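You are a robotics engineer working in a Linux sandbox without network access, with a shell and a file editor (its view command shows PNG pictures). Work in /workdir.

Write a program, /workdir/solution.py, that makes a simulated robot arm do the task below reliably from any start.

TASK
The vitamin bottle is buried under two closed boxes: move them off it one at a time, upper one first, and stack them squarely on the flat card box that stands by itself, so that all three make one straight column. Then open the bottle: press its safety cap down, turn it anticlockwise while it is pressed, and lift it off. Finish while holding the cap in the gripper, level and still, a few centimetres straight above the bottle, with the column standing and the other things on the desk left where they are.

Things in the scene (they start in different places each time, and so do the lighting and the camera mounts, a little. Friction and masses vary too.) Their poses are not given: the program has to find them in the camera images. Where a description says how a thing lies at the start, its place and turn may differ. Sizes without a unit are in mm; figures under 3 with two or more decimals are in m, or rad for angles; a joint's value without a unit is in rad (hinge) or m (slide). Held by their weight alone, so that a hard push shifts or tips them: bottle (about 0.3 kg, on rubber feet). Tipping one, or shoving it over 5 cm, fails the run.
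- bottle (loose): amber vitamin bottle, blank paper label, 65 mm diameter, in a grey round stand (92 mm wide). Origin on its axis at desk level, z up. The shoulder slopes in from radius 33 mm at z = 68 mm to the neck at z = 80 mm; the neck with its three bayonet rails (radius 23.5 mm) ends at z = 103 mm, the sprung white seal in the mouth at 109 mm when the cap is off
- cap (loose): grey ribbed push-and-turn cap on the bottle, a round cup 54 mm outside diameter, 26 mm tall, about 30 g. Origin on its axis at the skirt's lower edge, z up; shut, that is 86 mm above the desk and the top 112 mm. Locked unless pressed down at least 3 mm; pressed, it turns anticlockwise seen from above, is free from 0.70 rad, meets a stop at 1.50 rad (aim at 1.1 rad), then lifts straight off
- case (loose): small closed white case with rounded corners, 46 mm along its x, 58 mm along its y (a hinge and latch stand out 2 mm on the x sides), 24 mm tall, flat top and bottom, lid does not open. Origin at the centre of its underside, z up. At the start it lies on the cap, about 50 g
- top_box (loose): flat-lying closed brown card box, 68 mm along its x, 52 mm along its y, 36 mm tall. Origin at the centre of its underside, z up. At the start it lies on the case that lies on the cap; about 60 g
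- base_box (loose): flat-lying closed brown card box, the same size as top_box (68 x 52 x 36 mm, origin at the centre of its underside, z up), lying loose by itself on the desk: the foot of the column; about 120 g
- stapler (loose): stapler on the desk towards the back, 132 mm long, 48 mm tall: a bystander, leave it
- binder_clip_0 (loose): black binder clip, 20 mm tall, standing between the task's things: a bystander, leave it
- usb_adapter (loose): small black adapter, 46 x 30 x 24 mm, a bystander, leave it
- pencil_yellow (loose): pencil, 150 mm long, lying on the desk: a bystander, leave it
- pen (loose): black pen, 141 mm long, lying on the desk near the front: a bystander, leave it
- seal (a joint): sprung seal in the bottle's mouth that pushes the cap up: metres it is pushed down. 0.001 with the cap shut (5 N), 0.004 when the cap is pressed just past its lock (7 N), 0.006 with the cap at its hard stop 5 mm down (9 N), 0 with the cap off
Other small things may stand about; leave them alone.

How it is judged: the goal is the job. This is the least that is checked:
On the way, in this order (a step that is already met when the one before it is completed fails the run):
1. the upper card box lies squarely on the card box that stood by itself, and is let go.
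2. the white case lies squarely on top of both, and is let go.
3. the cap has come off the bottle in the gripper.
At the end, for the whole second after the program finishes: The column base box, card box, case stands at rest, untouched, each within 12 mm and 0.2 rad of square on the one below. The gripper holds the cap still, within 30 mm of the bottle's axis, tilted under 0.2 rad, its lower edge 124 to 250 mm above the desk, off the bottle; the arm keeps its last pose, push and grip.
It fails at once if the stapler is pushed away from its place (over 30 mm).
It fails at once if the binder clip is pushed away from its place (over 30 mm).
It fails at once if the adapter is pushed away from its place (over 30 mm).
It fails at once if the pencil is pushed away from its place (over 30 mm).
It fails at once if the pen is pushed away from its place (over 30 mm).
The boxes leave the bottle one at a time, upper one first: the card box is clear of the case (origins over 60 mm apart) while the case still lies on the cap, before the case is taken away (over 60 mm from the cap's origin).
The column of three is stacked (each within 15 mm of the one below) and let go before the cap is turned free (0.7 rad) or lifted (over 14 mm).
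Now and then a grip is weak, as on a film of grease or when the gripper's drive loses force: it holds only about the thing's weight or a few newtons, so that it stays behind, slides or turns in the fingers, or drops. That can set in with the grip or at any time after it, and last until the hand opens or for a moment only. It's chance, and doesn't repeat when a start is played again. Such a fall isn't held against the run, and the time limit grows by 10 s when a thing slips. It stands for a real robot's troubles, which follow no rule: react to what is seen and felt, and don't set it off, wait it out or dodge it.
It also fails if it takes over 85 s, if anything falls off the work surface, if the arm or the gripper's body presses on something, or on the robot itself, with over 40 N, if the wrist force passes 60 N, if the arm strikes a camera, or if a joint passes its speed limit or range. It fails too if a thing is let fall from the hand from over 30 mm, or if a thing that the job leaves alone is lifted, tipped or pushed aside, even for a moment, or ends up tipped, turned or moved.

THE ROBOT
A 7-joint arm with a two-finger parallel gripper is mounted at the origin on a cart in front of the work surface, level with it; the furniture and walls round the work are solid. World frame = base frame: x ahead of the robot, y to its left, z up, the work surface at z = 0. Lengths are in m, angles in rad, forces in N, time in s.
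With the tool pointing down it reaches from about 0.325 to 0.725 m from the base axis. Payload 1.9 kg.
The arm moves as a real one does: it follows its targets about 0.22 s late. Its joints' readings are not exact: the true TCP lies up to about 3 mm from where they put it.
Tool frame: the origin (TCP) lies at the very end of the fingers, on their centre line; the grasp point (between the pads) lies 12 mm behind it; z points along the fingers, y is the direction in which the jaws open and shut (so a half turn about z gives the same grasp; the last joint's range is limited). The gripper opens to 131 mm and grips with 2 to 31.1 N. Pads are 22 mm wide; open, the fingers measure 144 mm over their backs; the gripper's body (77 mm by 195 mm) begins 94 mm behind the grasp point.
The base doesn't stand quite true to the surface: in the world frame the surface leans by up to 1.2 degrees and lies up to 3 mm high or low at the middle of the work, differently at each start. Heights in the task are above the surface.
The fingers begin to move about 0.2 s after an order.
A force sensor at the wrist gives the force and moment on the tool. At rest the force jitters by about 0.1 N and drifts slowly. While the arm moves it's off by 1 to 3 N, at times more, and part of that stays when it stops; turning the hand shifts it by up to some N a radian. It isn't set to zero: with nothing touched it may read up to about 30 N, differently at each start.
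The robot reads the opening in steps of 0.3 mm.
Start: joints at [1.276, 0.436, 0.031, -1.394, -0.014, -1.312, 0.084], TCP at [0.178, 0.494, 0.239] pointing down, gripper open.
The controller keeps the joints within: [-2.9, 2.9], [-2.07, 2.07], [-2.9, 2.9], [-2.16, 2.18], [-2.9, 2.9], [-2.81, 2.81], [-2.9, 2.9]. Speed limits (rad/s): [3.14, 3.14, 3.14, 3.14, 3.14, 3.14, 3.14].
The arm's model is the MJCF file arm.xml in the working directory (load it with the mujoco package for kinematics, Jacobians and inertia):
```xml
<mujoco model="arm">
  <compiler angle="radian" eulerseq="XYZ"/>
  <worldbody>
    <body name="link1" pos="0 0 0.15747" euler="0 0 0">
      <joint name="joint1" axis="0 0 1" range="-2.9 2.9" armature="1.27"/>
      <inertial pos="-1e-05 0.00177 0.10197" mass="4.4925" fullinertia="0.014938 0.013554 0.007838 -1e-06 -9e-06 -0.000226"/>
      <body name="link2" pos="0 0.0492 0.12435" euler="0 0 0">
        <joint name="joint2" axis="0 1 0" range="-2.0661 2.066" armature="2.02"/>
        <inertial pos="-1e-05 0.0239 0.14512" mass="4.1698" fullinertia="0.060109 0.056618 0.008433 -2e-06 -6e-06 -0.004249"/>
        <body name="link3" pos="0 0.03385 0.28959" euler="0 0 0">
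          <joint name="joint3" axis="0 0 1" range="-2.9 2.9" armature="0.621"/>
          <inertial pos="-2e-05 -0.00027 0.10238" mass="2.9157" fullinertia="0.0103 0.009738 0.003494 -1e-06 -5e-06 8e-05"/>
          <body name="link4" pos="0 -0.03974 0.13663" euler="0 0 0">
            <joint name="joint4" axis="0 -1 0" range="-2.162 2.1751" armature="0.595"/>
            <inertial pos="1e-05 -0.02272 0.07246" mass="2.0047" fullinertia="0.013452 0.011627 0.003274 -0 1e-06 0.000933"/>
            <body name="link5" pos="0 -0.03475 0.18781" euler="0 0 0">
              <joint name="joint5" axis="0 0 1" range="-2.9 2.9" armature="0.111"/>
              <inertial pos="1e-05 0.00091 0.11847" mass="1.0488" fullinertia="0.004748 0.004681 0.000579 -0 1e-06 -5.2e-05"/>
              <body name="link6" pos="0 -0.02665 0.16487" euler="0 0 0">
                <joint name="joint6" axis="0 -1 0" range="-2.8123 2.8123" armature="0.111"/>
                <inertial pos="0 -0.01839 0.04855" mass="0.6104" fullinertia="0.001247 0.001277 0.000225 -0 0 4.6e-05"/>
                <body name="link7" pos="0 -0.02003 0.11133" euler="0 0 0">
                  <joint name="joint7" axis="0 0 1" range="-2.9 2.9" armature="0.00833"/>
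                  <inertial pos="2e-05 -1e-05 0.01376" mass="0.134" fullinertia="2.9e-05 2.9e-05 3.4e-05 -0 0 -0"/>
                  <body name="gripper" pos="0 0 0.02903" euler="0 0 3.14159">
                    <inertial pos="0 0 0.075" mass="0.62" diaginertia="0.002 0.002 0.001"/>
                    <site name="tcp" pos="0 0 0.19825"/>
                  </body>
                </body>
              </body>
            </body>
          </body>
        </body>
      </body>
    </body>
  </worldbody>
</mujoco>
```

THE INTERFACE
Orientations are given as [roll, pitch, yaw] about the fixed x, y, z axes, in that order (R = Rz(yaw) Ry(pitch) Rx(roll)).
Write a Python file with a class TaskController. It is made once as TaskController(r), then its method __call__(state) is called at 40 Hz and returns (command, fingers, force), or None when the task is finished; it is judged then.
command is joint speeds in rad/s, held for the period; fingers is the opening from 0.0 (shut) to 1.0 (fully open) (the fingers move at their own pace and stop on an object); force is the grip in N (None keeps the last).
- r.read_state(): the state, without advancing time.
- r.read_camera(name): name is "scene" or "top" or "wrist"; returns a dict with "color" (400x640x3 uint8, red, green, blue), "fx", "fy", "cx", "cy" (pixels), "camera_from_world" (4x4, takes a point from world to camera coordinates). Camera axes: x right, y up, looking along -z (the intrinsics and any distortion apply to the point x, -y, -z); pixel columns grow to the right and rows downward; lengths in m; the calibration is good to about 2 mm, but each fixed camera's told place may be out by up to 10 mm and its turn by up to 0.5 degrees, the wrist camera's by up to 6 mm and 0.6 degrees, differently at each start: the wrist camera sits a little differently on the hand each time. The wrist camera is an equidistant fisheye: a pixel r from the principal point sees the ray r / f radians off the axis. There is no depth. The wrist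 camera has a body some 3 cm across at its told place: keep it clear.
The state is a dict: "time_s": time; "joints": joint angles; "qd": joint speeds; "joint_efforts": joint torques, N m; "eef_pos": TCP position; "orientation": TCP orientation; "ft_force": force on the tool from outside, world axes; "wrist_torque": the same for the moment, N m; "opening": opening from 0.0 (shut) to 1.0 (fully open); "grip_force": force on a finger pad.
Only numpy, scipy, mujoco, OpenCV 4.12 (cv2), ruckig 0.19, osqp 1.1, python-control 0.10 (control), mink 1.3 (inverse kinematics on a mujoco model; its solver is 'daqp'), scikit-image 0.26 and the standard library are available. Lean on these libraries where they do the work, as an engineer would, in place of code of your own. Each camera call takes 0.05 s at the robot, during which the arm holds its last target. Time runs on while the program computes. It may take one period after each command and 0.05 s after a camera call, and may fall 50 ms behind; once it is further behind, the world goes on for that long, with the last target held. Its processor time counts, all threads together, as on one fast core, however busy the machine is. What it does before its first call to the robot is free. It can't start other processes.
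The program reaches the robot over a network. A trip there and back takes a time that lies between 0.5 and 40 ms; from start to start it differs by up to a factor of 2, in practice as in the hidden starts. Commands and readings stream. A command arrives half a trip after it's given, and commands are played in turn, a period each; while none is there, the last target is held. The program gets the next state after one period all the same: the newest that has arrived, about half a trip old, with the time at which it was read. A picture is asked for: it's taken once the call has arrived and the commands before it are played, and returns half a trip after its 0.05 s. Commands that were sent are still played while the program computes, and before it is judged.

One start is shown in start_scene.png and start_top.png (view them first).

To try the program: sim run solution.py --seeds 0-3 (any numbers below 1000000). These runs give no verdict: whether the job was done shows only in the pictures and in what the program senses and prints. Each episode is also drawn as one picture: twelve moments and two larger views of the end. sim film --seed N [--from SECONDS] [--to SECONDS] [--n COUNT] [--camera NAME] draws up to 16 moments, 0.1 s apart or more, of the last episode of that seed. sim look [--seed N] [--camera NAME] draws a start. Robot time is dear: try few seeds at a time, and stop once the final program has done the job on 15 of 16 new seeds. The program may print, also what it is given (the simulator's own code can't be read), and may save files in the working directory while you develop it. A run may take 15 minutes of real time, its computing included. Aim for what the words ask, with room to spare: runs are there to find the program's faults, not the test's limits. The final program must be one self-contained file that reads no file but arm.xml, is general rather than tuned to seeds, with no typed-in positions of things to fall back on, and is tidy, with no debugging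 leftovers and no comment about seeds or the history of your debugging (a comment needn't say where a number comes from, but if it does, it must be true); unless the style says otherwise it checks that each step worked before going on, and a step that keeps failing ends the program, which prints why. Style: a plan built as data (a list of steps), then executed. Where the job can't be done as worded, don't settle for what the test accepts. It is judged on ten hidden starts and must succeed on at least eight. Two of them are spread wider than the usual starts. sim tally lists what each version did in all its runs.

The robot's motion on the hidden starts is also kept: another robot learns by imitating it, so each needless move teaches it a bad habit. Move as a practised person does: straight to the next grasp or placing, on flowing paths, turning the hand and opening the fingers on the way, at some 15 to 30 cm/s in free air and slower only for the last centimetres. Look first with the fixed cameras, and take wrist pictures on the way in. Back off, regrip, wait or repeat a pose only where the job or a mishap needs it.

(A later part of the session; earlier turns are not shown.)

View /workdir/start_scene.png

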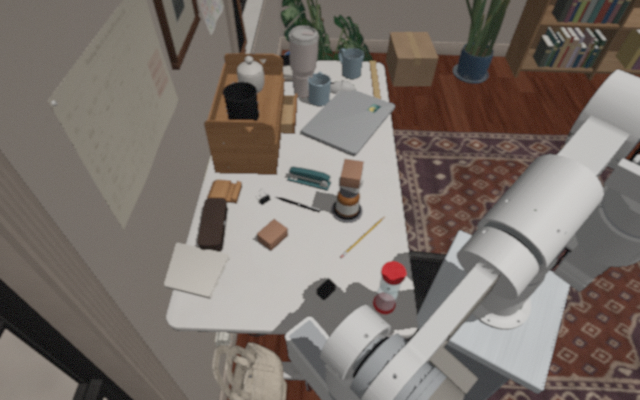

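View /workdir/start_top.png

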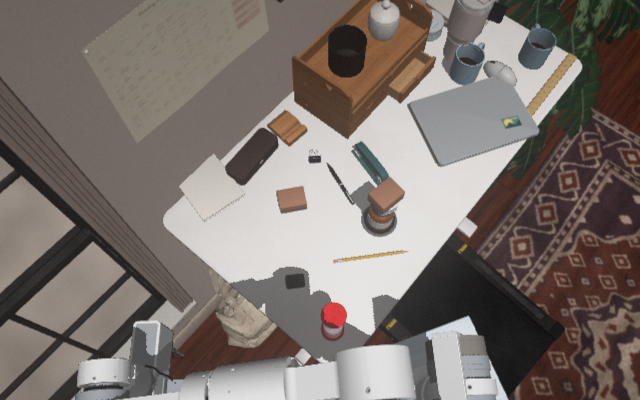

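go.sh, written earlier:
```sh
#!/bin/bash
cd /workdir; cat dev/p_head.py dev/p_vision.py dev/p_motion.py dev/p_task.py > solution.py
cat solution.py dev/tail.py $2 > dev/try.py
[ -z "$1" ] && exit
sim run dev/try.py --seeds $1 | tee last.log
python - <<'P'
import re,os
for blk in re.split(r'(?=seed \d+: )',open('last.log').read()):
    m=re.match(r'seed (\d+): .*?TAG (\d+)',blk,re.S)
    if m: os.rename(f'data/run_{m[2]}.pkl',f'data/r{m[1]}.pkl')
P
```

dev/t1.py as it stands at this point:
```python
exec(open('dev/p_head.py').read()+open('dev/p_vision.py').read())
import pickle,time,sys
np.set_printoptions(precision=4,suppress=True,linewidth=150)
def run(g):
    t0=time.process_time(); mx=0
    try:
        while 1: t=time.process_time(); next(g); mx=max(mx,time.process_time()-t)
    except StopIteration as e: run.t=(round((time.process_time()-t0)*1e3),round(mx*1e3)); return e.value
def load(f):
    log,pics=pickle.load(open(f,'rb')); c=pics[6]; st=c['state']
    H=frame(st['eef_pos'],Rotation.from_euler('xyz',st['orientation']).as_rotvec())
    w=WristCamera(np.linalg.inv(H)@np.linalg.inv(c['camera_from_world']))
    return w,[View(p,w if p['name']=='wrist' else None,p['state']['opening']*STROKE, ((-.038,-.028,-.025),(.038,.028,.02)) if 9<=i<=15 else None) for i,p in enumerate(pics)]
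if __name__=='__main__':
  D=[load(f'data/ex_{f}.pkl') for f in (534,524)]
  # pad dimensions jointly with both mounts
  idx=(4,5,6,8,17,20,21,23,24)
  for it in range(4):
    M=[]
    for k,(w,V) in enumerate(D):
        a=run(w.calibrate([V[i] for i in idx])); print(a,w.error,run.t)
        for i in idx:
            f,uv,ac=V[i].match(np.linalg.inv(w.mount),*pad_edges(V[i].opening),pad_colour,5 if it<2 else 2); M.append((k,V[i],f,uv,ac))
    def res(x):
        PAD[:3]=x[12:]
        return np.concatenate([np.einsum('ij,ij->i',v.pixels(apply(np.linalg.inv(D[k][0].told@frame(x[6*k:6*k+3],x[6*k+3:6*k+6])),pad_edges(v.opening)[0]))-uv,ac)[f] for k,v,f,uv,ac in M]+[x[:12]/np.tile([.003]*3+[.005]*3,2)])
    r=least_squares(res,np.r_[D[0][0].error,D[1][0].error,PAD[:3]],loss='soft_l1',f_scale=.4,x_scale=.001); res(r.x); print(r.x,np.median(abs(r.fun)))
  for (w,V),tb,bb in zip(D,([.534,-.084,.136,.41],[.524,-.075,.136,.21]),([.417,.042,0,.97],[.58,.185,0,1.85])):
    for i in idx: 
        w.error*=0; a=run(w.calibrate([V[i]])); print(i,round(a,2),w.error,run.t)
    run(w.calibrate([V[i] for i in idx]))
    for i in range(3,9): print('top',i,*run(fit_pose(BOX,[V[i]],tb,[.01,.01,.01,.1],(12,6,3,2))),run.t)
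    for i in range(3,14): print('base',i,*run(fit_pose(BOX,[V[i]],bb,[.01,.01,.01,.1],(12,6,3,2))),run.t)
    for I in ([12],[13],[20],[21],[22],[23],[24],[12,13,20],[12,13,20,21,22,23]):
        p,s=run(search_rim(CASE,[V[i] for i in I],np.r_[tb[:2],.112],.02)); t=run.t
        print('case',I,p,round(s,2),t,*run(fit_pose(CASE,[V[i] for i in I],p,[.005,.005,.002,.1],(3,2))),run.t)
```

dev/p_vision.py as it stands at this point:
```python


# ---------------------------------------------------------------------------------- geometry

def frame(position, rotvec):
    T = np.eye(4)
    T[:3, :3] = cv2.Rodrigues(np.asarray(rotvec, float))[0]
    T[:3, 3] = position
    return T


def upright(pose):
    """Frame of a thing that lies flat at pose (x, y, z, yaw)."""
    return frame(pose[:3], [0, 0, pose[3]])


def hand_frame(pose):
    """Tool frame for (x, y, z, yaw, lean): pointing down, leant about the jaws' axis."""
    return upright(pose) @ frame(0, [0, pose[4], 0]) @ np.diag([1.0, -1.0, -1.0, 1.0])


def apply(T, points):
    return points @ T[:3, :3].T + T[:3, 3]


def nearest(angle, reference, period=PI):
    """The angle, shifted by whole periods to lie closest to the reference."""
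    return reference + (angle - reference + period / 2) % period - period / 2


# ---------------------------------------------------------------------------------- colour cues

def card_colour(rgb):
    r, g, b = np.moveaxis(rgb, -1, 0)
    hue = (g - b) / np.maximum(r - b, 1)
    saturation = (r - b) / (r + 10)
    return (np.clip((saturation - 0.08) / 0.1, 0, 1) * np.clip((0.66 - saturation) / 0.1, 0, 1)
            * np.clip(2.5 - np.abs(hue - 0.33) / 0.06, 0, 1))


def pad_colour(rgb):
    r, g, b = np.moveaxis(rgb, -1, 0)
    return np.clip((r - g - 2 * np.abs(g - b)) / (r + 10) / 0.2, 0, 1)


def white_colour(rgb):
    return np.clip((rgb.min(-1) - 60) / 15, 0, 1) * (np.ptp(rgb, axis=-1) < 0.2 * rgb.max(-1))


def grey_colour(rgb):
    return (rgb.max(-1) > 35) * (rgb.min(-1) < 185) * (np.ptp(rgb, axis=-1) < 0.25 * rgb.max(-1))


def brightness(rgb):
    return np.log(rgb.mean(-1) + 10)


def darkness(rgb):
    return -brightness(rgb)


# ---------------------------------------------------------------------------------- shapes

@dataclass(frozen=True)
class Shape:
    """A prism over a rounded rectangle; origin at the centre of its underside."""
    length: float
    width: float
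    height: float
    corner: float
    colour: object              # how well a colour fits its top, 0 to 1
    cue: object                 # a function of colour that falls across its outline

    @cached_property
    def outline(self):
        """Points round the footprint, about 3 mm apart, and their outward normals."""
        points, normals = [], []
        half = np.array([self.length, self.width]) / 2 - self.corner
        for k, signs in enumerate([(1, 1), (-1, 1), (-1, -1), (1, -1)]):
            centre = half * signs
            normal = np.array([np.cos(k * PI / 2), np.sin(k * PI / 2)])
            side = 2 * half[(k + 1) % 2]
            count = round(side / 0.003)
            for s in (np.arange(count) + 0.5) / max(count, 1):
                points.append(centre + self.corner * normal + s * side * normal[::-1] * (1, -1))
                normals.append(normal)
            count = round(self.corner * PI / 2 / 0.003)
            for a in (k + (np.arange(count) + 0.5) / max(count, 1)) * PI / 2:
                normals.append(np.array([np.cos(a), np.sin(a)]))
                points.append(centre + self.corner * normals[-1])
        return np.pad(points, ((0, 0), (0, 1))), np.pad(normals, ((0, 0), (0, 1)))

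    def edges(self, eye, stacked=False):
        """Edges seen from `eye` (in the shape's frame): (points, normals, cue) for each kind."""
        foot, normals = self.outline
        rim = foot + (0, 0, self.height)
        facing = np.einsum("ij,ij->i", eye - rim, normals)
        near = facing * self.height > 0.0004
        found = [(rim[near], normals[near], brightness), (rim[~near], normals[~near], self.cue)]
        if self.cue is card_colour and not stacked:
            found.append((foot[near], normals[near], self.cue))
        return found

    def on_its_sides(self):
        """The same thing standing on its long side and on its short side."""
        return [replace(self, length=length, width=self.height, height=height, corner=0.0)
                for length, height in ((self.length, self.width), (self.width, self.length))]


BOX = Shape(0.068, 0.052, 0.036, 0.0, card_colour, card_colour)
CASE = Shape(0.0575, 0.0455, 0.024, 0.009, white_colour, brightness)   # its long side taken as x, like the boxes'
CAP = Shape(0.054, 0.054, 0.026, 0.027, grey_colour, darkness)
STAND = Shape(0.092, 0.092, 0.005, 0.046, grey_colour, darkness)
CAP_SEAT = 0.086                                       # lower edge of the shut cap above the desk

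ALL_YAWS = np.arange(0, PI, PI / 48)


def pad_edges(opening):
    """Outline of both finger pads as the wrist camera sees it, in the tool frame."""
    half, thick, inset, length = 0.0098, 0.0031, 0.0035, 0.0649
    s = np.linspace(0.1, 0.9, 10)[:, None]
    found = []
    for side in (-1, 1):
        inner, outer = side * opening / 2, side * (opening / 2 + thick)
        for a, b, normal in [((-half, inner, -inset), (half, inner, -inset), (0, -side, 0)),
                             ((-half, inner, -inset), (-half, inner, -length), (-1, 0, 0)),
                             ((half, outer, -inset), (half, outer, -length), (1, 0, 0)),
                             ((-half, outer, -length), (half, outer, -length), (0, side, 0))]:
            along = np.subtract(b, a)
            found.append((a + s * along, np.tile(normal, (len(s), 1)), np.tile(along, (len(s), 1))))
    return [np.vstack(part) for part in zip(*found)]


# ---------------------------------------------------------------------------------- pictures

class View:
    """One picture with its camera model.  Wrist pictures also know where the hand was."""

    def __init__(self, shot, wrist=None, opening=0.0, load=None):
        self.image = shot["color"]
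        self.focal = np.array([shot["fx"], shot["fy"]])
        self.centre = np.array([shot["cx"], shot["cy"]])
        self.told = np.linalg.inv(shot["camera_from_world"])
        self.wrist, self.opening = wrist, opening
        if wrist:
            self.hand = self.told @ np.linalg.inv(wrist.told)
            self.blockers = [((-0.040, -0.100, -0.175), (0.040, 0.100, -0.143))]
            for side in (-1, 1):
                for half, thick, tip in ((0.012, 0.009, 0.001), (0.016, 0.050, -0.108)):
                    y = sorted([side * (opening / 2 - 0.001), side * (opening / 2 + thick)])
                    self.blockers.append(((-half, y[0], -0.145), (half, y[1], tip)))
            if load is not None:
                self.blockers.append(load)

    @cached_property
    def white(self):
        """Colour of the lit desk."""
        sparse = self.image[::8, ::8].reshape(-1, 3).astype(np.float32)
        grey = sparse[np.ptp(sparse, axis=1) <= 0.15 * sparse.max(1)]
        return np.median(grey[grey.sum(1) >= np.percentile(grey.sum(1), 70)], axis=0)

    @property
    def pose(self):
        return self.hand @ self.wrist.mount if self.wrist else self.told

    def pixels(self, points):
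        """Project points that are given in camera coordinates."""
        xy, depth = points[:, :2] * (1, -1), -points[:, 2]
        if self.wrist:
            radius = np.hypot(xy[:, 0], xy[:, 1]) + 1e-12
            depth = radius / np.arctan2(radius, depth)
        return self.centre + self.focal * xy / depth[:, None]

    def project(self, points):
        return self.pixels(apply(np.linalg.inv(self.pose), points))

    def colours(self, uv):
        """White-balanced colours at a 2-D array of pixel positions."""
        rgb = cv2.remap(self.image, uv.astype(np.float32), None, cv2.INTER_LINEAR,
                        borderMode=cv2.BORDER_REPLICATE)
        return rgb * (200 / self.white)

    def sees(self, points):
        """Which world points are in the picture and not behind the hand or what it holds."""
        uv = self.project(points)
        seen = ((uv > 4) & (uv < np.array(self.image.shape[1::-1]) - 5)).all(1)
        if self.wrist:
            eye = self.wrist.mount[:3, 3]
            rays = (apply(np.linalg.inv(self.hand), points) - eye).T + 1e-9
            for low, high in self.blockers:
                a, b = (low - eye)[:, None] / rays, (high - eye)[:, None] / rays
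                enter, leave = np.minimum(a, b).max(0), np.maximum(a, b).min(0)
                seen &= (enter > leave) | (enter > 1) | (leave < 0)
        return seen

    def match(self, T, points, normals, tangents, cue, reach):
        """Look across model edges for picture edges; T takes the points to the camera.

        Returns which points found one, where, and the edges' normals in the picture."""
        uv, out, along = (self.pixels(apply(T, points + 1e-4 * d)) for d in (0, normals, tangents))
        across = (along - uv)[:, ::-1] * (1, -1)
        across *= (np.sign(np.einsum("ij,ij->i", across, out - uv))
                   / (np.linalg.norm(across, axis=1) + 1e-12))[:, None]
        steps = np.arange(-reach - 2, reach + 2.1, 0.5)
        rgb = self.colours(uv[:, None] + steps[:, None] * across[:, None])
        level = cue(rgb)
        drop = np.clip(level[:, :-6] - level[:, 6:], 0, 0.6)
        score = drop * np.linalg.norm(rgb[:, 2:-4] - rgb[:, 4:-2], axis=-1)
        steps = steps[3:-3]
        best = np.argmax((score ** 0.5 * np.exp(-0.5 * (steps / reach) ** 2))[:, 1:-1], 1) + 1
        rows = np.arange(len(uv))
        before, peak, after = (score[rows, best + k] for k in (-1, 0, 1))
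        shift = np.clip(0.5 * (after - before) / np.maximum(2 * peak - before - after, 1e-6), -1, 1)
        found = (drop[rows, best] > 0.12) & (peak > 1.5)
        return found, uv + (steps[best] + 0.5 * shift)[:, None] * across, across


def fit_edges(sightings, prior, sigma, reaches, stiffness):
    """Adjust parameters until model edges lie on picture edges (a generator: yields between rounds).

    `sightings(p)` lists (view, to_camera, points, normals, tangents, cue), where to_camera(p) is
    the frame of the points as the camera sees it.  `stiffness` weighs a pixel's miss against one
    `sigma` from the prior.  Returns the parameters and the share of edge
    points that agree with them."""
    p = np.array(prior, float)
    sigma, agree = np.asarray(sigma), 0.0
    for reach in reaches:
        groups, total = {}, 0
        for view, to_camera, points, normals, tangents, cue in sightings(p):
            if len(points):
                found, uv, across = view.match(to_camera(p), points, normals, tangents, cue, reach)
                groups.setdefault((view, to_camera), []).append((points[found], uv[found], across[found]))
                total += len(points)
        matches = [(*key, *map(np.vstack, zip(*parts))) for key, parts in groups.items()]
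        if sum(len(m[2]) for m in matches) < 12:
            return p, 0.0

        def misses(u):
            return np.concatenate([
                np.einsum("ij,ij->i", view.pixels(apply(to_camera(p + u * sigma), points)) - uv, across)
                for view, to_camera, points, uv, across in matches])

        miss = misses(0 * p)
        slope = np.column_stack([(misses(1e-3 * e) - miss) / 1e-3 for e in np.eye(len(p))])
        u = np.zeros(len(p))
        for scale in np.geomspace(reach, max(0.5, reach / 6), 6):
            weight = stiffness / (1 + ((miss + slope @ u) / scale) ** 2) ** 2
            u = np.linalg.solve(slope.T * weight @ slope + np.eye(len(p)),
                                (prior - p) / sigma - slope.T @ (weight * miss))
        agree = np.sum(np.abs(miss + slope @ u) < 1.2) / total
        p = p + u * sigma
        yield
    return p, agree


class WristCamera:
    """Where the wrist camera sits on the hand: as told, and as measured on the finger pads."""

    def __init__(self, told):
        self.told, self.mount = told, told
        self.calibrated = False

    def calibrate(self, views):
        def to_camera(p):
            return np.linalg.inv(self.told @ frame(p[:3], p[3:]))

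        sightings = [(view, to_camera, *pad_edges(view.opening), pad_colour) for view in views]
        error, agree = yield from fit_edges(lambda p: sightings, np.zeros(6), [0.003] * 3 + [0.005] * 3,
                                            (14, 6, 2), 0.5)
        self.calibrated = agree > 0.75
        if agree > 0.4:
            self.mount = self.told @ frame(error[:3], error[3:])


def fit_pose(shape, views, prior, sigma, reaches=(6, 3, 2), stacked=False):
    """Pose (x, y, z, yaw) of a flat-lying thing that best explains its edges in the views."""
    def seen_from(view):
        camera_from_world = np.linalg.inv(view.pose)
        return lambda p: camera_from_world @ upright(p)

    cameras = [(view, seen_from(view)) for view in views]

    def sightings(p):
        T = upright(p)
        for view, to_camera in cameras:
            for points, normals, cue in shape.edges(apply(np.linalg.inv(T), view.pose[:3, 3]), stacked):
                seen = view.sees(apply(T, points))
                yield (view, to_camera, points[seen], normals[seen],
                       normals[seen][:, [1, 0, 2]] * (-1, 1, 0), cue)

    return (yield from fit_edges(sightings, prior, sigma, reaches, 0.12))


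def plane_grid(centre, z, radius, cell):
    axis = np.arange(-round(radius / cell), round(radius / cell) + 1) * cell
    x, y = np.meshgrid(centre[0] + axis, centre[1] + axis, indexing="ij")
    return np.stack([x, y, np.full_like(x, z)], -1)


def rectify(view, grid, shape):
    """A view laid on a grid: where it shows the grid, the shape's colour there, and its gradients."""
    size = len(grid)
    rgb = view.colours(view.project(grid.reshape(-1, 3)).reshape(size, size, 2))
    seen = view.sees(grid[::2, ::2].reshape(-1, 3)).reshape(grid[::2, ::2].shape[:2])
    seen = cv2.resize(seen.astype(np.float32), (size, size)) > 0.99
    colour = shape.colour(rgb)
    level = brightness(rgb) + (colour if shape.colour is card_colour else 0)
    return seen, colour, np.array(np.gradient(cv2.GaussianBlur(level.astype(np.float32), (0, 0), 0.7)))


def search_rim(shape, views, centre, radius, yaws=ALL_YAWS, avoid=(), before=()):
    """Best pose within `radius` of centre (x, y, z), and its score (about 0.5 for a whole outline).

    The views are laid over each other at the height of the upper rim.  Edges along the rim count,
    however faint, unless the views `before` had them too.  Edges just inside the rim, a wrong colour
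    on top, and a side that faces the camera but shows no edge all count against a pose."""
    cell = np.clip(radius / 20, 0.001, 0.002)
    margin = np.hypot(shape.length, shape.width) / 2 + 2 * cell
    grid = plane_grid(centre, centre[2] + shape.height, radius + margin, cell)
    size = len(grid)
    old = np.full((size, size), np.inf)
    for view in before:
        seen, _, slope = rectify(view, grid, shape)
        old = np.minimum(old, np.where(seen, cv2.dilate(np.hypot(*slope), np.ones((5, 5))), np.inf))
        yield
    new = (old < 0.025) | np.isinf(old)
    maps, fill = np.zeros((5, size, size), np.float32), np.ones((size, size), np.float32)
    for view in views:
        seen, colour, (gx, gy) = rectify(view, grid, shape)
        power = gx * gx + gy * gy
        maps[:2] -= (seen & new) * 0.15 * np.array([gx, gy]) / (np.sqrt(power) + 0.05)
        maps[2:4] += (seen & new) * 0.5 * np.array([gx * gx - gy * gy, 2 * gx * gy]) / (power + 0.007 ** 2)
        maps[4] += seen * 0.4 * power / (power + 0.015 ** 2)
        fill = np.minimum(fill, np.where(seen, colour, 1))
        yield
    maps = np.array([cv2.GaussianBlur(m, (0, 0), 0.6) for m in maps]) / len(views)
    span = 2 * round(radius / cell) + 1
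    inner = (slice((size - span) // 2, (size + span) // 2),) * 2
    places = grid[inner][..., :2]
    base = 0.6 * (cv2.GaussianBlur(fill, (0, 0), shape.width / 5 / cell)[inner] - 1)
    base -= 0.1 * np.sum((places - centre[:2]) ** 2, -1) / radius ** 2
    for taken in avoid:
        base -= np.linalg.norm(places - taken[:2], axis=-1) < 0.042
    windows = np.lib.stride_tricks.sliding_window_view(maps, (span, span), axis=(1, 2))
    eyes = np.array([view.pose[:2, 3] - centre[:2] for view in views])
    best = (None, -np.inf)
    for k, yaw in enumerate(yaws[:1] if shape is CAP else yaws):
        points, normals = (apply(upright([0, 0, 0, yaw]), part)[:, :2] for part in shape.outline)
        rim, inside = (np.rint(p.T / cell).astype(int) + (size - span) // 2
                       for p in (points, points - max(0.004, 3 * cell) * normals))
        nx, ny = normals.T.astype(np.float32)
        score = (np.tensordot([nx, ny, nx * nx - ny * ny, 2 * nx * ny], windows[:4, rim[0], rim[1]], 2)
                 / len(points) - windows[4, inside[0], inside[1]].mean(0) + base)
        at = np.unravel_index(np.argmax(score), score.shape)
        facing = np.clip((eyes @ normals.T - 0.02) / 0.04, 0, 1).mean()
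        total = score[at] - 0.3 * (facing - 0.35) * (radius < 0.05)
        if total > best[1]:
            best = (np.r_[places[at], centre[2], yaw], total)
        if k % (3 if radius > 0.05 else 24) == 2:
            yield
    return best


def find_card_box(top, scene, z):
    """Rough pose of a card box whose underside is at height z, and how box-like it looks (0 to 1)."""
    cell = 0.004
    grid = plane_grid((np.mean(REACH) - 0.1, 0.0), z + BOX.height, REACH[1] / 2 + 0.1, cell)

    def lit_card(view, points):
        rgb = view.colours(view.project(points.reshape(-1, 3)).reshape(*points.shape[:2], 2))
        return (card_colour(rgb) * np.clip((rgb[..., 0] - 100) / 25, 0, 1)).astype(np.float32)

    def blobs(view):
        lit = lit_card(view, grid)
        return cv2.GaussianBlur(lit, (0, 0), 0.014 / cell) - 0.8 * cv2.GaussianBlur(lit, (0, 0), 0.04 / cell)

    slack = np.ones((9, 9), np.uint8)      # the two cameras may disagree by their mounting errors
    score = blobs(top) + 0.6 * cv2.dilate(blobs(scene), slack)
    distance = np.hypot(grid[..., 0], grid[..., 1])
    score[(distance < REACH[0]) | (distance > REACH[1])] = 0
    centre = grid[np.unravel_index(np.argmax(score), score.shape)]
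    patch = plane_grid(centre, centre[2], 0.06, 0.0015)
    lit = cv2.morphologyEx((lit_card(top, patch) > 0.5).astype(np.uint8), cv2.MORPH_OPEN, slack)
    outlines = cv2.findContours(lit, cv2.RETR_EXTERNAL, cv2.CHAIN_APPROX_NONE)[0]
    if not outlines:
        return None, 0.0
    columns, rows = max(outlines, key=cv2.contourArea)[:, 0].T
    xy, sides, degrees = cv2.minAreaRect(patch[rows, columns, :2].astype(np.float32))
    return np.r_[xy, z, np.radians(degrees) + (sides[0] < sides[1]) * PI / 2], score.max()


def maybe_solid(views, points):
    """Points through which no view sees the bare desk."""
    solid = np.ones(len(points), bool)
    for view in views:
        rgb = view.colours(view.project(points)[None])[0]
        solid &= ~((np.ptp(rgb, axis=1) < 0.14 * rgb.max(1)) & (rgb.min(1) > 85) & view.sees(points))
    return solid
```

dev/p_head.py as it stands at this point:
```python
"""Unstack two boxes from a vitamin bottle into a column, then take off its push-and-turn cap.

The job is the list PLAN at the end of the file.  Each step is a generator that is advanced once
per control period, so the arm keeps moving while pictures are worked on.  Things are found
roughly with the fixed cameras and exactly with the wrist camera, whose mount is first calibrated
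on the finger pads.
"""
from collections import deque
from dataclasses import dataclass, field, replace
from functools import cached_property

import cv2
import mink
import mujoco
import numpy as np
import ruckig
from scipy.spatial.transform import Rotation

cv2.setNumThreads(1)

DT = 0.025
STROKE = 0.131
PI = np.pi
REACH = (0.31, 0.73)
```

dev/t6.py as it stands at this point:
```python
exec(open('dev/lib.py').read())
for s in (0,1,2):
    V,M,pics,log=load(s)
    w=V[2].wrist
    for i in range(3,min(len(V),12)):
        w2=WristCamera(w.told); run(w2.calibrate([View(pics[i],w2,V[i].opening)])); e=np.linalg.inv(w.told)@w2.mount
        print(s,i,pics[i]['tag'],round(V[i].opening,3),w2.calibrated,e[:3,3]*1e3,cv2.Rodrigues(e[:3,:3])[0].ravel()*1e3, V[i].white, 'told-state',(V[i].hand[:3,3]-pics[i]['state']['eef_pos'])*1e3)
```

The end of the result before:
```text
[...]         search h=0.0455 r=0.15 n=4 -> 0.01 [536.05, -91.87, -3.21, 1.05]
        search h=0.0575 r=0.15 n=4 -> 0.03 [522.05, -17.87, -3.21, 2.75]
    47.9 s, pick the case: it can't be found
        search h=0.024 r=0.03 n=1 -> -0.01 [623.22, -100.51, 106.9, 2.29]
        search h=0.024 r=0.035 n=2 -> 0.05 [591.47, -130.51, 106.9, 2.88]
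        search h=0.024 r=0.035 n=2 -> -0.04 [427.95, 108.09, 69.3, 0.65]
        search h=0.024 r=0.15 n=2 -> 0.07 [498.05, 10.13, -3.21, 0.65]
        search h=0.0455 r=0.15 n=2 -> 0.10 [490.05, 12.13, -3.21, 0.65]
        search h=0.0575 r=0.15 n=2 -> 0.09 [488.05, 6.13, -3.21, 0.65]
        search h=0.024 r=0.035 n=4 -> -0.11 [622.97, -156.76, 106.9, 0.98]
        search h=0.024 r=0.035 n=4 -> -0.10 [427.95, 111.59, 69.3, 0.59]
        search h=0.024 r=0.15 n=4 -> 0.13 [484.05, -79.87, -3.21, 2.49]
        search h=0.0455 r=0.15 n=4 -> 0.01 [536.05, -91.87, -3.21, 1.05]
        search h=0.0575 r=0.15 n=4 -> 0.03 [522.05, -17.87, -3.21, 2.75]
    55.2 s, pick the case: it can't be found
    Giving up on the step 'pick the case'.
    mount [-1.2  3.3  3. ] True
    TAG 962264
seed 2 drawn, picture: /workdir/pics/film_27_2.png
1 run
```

```bash
cd /workdir; cp data/r5.pkl data/r905.pkl; cp data/r2.pkl data/r906.pkl; python dev/show.py 5; cp m.png m3.png; N=18 python dev/show.py 2; python -c "
import cv2,numpy as np
cv2.imwrite('m.png',np.vstack([cv2.imread('m3.png'),cv2.imread('m.png')]))"
```

View /workdir/m.png

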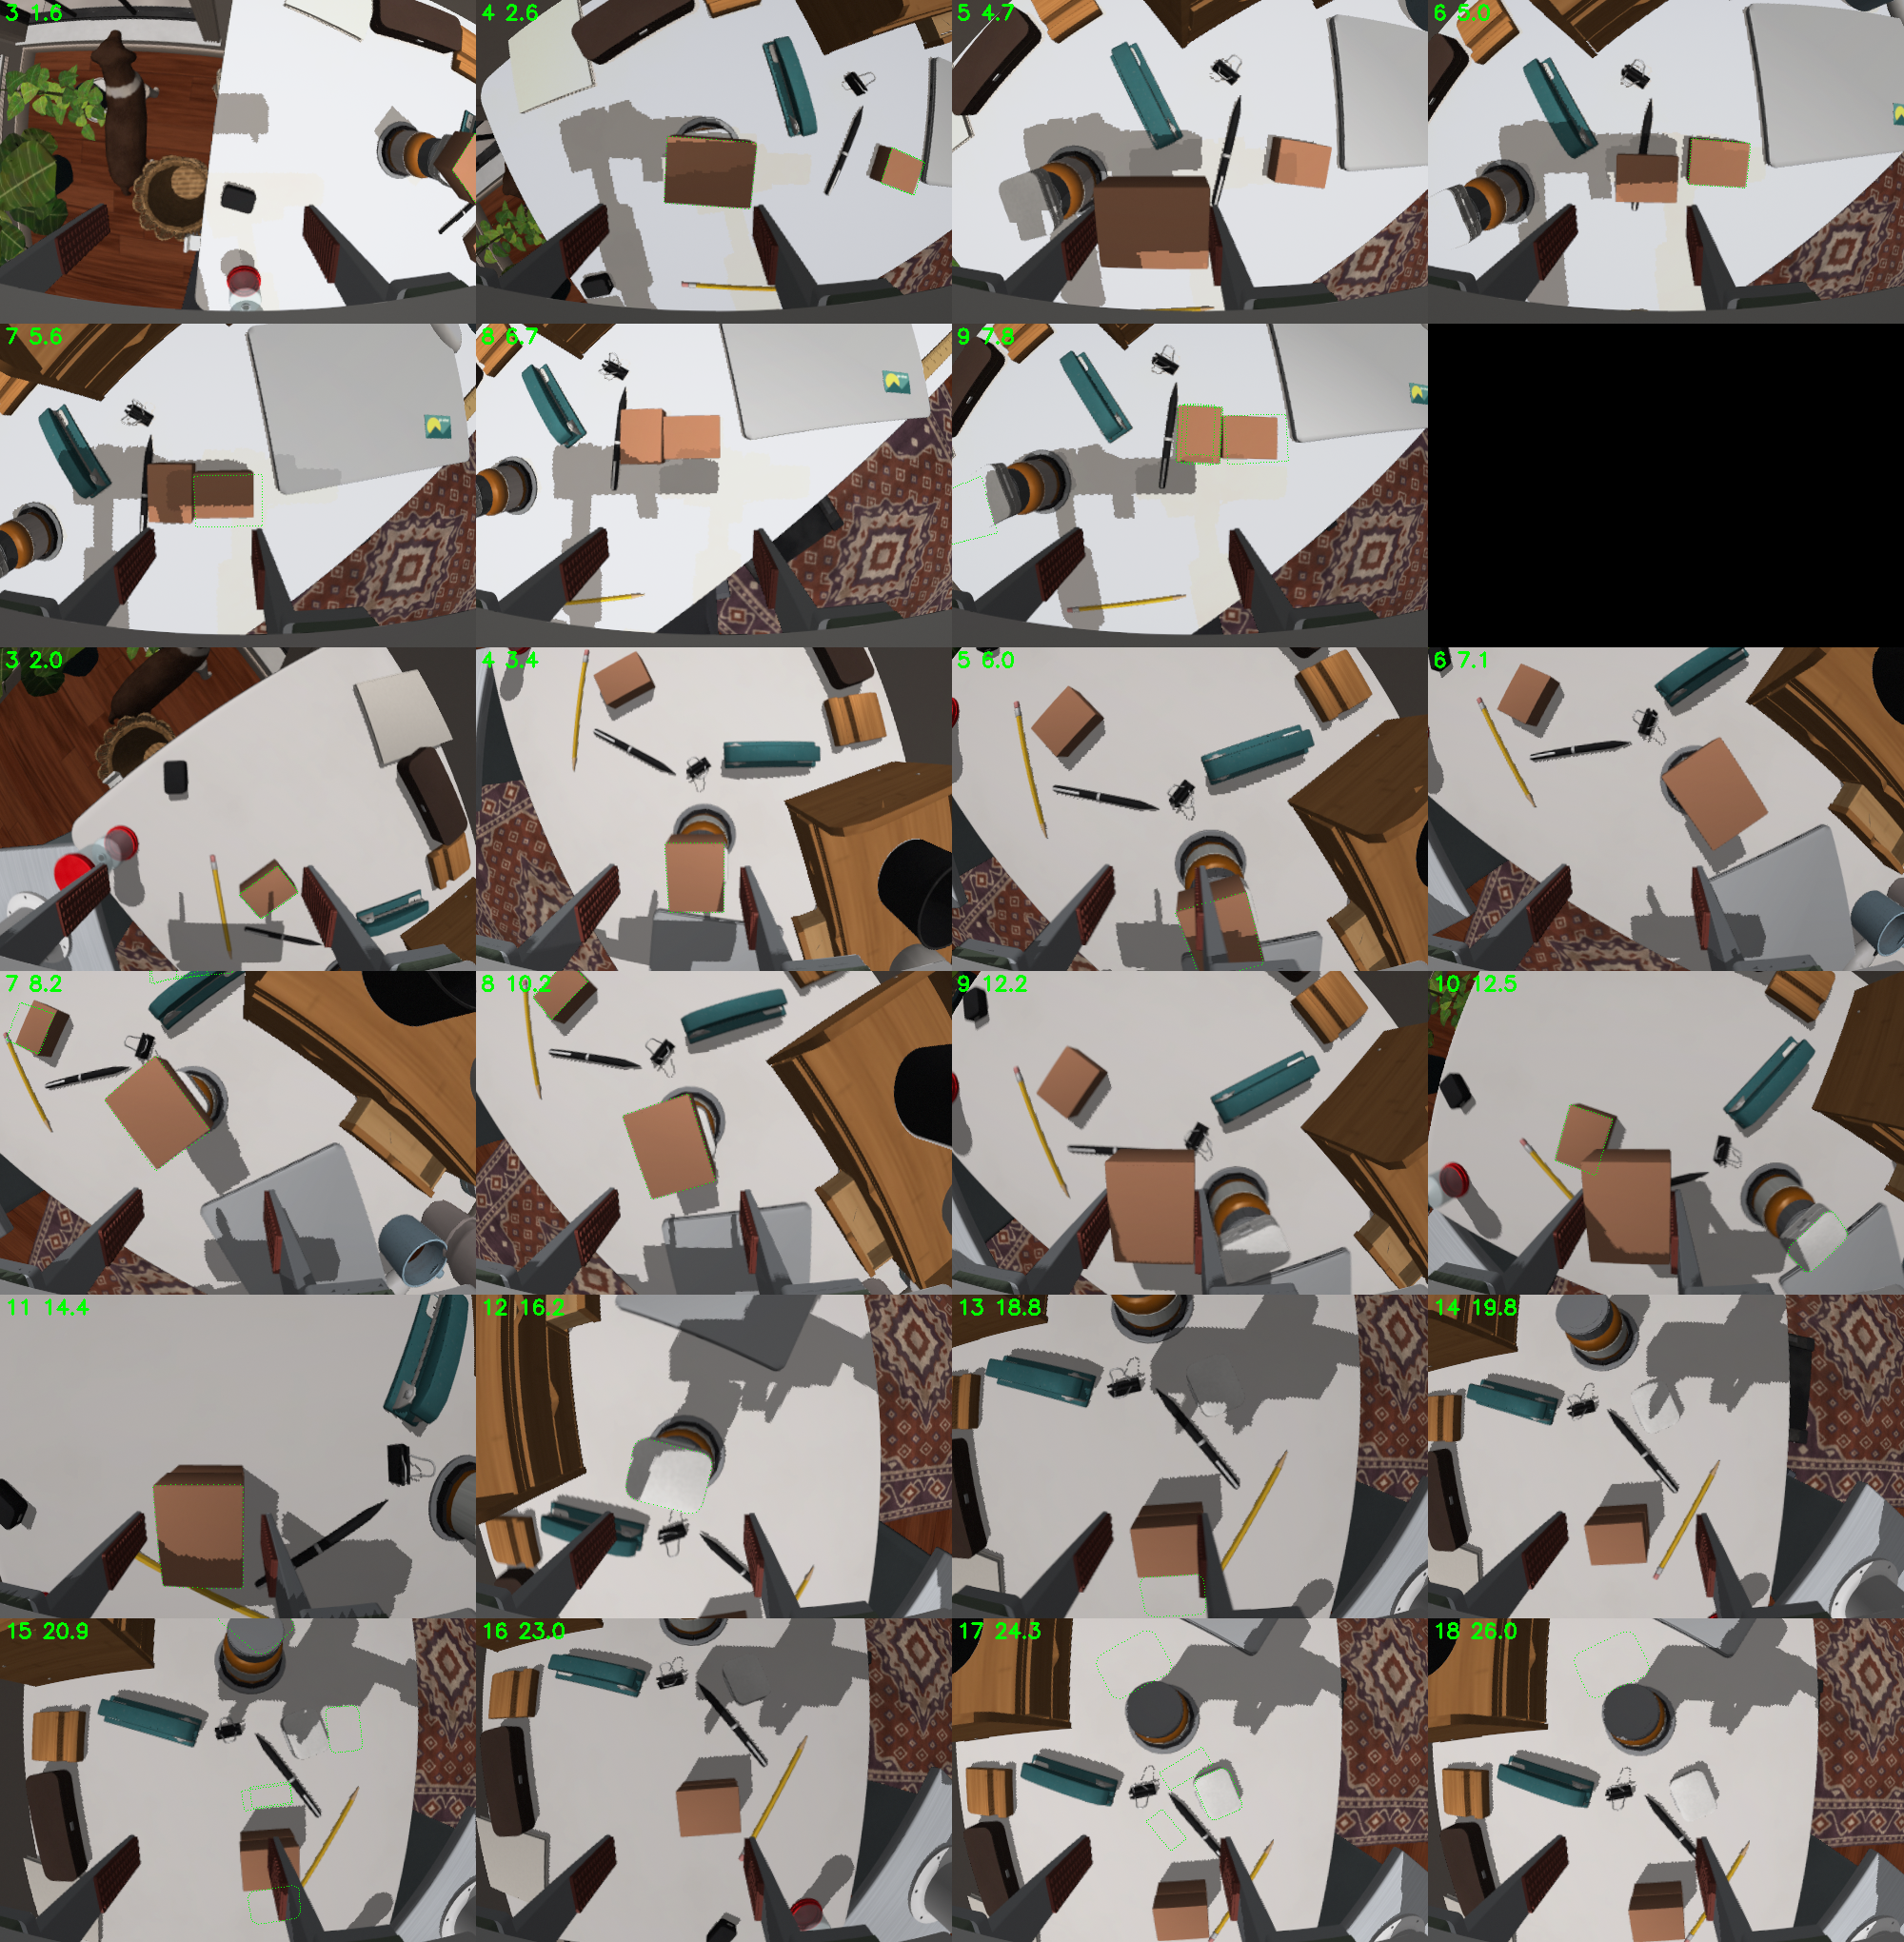

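```bash
cd /workdir; python - <<'E'
s=open('dev/p_vision.py').read()
s=s.replace('''def search_rim(shape, views, centre, radius, yaws=ALL_YAWS, avoid=(), before=()):
    """Best pose within `radius` of centre (x, y, z), and its score (about 0.5 for a whole outline).
''','''def score_rims(shape, views, centre, radius, yaws, before):
    """Maps, within `radius` of centre (x, y, z), of the best pose at each place and of its score.
''').replace('''all count against a pose."""
    cell = np.clip(radius / 20, 0.001, 0.002)''','''all count against a pose.  A whole, clear
    outline scores about 0.5."""
    cell = np.clip(radius / 20, 0.001, 0.0015)''')
s=s.replace('''    for taken in avoid:
        base -= np.linalg.norm(places - taken[:2], axis=-1) < 0.042
''','')
s=s.replace("    best = (None, -np.inf)\n","    poses = np.dstack([places, np.full((span, span, 2), centre[2])])\n    best = np.full((span, span), -np.inf)\n")
a=s.index("        at = np.unravel_index(np.argmax(score), score.shape)\n        facing"); b=s.index("def find_card_box")
s=s[:a]+'''        score -= 0.3 * (np.clip((eyes @ normals.T - 0.02) / 0.04, 0, 1).mean() - 0.35) * (radius < 0.05)
        poses[score > best, 3] = yaw
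        best = np.maximum(best, score)
        if k % 16 == 15:
            yield
    return poses, best


def search_rim(shape, views, centre, radius, yaws=ALL_YAWS, before=()):
    """The best pose near a place, and its score."""
    poses, scores = yield from score_rims(shape, views, centre, radius, yaws, before)
    return poses[np.unravel_index(np.argmax(scores), scores.shape)], scores.max()


def search_widely(shape, views, centre, radius, avoid, before):
    """The likeliest poses over a wide area, with their scores in the pictures that show them."""
    poses, scores = complete(score_rims(shape, views, centre, radius, ALL_YAWS[::2], before))
    for taken in avoid:
        scores[np.linalg.norm(poses[..., :2] - taken[:2], axis=-1) < 0.042] = scores.min()
    found = []
    for pose in poses[tuple(peak_local_max(scores, min_distance=12, num_peaks=3, exclude_border=False).T)]:
        rim = apply(upright(pose), shape.outline[0] + (0, 0, shape.height))
        fits = [complete(search_rim(shape, [view], pose[:3], 0.008, pose[3] + NEAR_YAWS, before))
                for view in views if view.sees(rim).mean() > 0.7]
        if len(fits) > 1:
            found.append((np.mean([fit[0] for fit in fits], axis=0), np.mean([fit[1] for fit in fits])))
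    return found


'''+s[b:]
s=s.replace("ALL_YAWS = np.arange(0, PI, PI / 48)\n","ALL_YAWS, NEAR_YAWS = np.arange(-24, 24) * PI / 48, np.arange(-3, 4) * PI / 48\n")
s=s.replace('''

# ---------------------------------------------------------------------------------- colour cues''','''

def complete(work):
    """Run a generator to its end at once, for when the arm is standing still anyway."""
    while True:
        try:
            next(work)
        except StopIteration as end:
            return end.value


# ---------------------------------------------------------------------------------- colour cues''')
open('dev/p_vision.py','w').write(s)
s=open('dev/p_head.py').read()
s=s.replace("import Rotation\n","import Rotation\nfrom skimage.feature import peak_local_max\n")
open('dev/p_head.py','w').write(s)
E
dev/go.sh; cat > dev/t13.py <<'E'
exec(open('dev/lib.py').read())
for s,sh,sets,old,c,av in ((905,BOX,[(7,8,9),(8,9)],(3,4,5),(.55,-.12,-.004),[(.549,-.1915),(.55,.087)]),(906,CASE,[(13,14,15),(14,15),(15,16,17)],(3,4,10,11,12),(.51,-.03,-.003),[(.447,.077),(.593,-.13)]),(903,CASE,[(11,12,13),(16,17,18)],(3,4,5,6,7),(.52,.15,-.003),[(.537,.197)])):
    V,M,pics,log=load(s)
    for I in sets:
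        t=time.process_time(); print(s,I)
        for shape in [sh]+sh.on_its_sides():
            print('  ',shape.height,[((p*[1e3,1e3,1e3,1]).round(1).tolist(),round(sc,2)) for p,sc in search_widely(shape,[V[i] for i in I],np.array(c),.13,np.array(av),[V[i] for i in old])])
        print(time.process_time()-t)
E
OMP_NUM_THREADS=1 python dev/t13.py | sed 's/np.float64//g'
```

```text
905 (7, 8, 9)
   0.036 [([564.5, -133.8, -4.0, -0.3], (0.33)), ([568.2, -223.8, -4.0, 0.0], (-0.24)), ([532.5, -223.2, -4.0, 0.3], (-0.33))]
   0.052 [([564.5, -130.3, -4.0, -0.3], (0.17)), ([487.0, -77.5, -4.0, 1.3], (-0.47)), ([608.8, -0.7, -4.0, 0.4], (-0.49))]
   0.068 [([566.3, -138.0, -4.0, -0.3], (0.26)), ([488.0, -87.5, -4.0, 1.3], (-0.45)), ([618.3, -165.8, -4.0, 1.3], (-0.52))]
8.215366164999999
905 (8, 9)
   0.036 [([564.0, -134.5, -4.0, -0.3], (0.38)), ([566.0, -224.0, -4.0, 0.1], (-0.27))]
   0.052 [([564.0, -130.0, -4.0, -0.3], (0.21)), ([487.0, -77.5, -4.0, 1.3], (-0.47))]
   0.068 [([566.5, -138.5, -4.0, -0.3], (0.31)), ([488.0, -87.5, -4.0, 1.3], (-0.45))]
6.543000509999999
906 (13, 14, 15)
   0.024 [([483.7, -79.2, -3.0, -0.7], (0.25)), ([497.8, 11.3, -3.0, 0.7], (0.1)), ([416.0, -39.8, -3.0, 1.2], (0.14))]
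   0.0455 [([484.5, 9.0, -3.0, 0.6], (0.12)), ([522.0, -21.8, -3.0, -0.5], (0.17)), ([547.3, -15.7, -3.0, 0.9], (0.16))]
   0.0575 [([486.0, 6.7, -3.0, 0.6], (0.13)), ([525.0, -23.0, -3.0, -0.5], (0.17)), ([598.0, 13.7, -3.0, 0.2], (0.15))]
7.466142385000001
906 (14, 15)
   0.024 [([483.0, -78.5, -3.0, -0.7], (0.27)), ([498.5, 11.5, -3.0, 0.7], (0.1)), ([446.5, -108.0, -3.0, -0.8], (0.16))]
   0.0455 [([490.0, 12.5, -3.0, 0.7], (0.1)), ([523.5, -21.0, -3.0, -0.6], (0.17)), ([464.5, 26.0, -3.0, 0.6], (0.16))]
   0.0575 [([487.0, 7.0, -3.0, 0.7], (0.11)), ([528.5, -22.0, -3.0, -0.6], (0.17)), ([447.5, -110.5, -3.0, -1.1], (0.17))]
5.344023964000002
906 (15, 16, 17)
   0.024 [([483.8, -79.2, -3.0, -0.7], (0.25)), ([435.7, -38.7, -3.0, -0.4], (0.11)), ([521.7, 2.3, -3.0, -1.3], (0.1))]
   0.0455 [([516.5, -21.3, -3.0, -0.4], (0.17)), ([442.5, -28.5, -3.0, -0.4], (0.18)), ([548.2, -13.0, -3.0, 0.7], (0.1))]
   0.0575 [([521.7, -20.2, -3.0, -0.4], (0.15)), ([444.0, -27.5, -3.0, -0.4], (0.16)), ([511.2, 27.7, -3.0, -1.6], (0.1))]
5.983038253
903 (11, 12, 13)
   0.024 [([505.7, 130.5, -3.0, -0.1], (0.12)), ([526.5, 73.0, -3.0, 0.1], (0.12)), ([446.5, 120.5, -3.0, 0.0], (0.09))]
   0.0455 [([528.2, 74.3, -3.0, 0.0], (0.13)), ([466.0, 111.0, -3.0, 1.3], (0.09)), ([509.3, 126.3, -3.0, 1.4], (0.08))]
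   0.0575 [([546.5, 92.0, -3.0, 1.4], (0.15)), ([437.0, 180.5, -3.0, 0.4], (0.13)), ([507.0, 147.0, -3.0, -0.5], (0.15))]
6.342776981
903 (16, 17, 18)
   0.024 [([536.8, 91.2, -3.0, 1.5], (0.09)), ([438.3, 105.7, -3.0, 1.3], (0.03)), ([469.0, 190.5, -3.0, 0.2], (0.09))]
   0.0455 [([540.3, 111.7, -3.0, -0.1], (0.14)), ([547.0, 140.3, -3.0, -0.1], (0.07)), ([531.7, 87.5, -3.0, -0.0], (0.07))]
   0.0575 [([536.7, 116.5, -3.0, -0.1], (0.15)), ([537.5, 144.0, -3.0, -0.1], (0.11)), ([464.2, 125.8, -3.0, -0.1], (0.05))]
7.458170653000003
```

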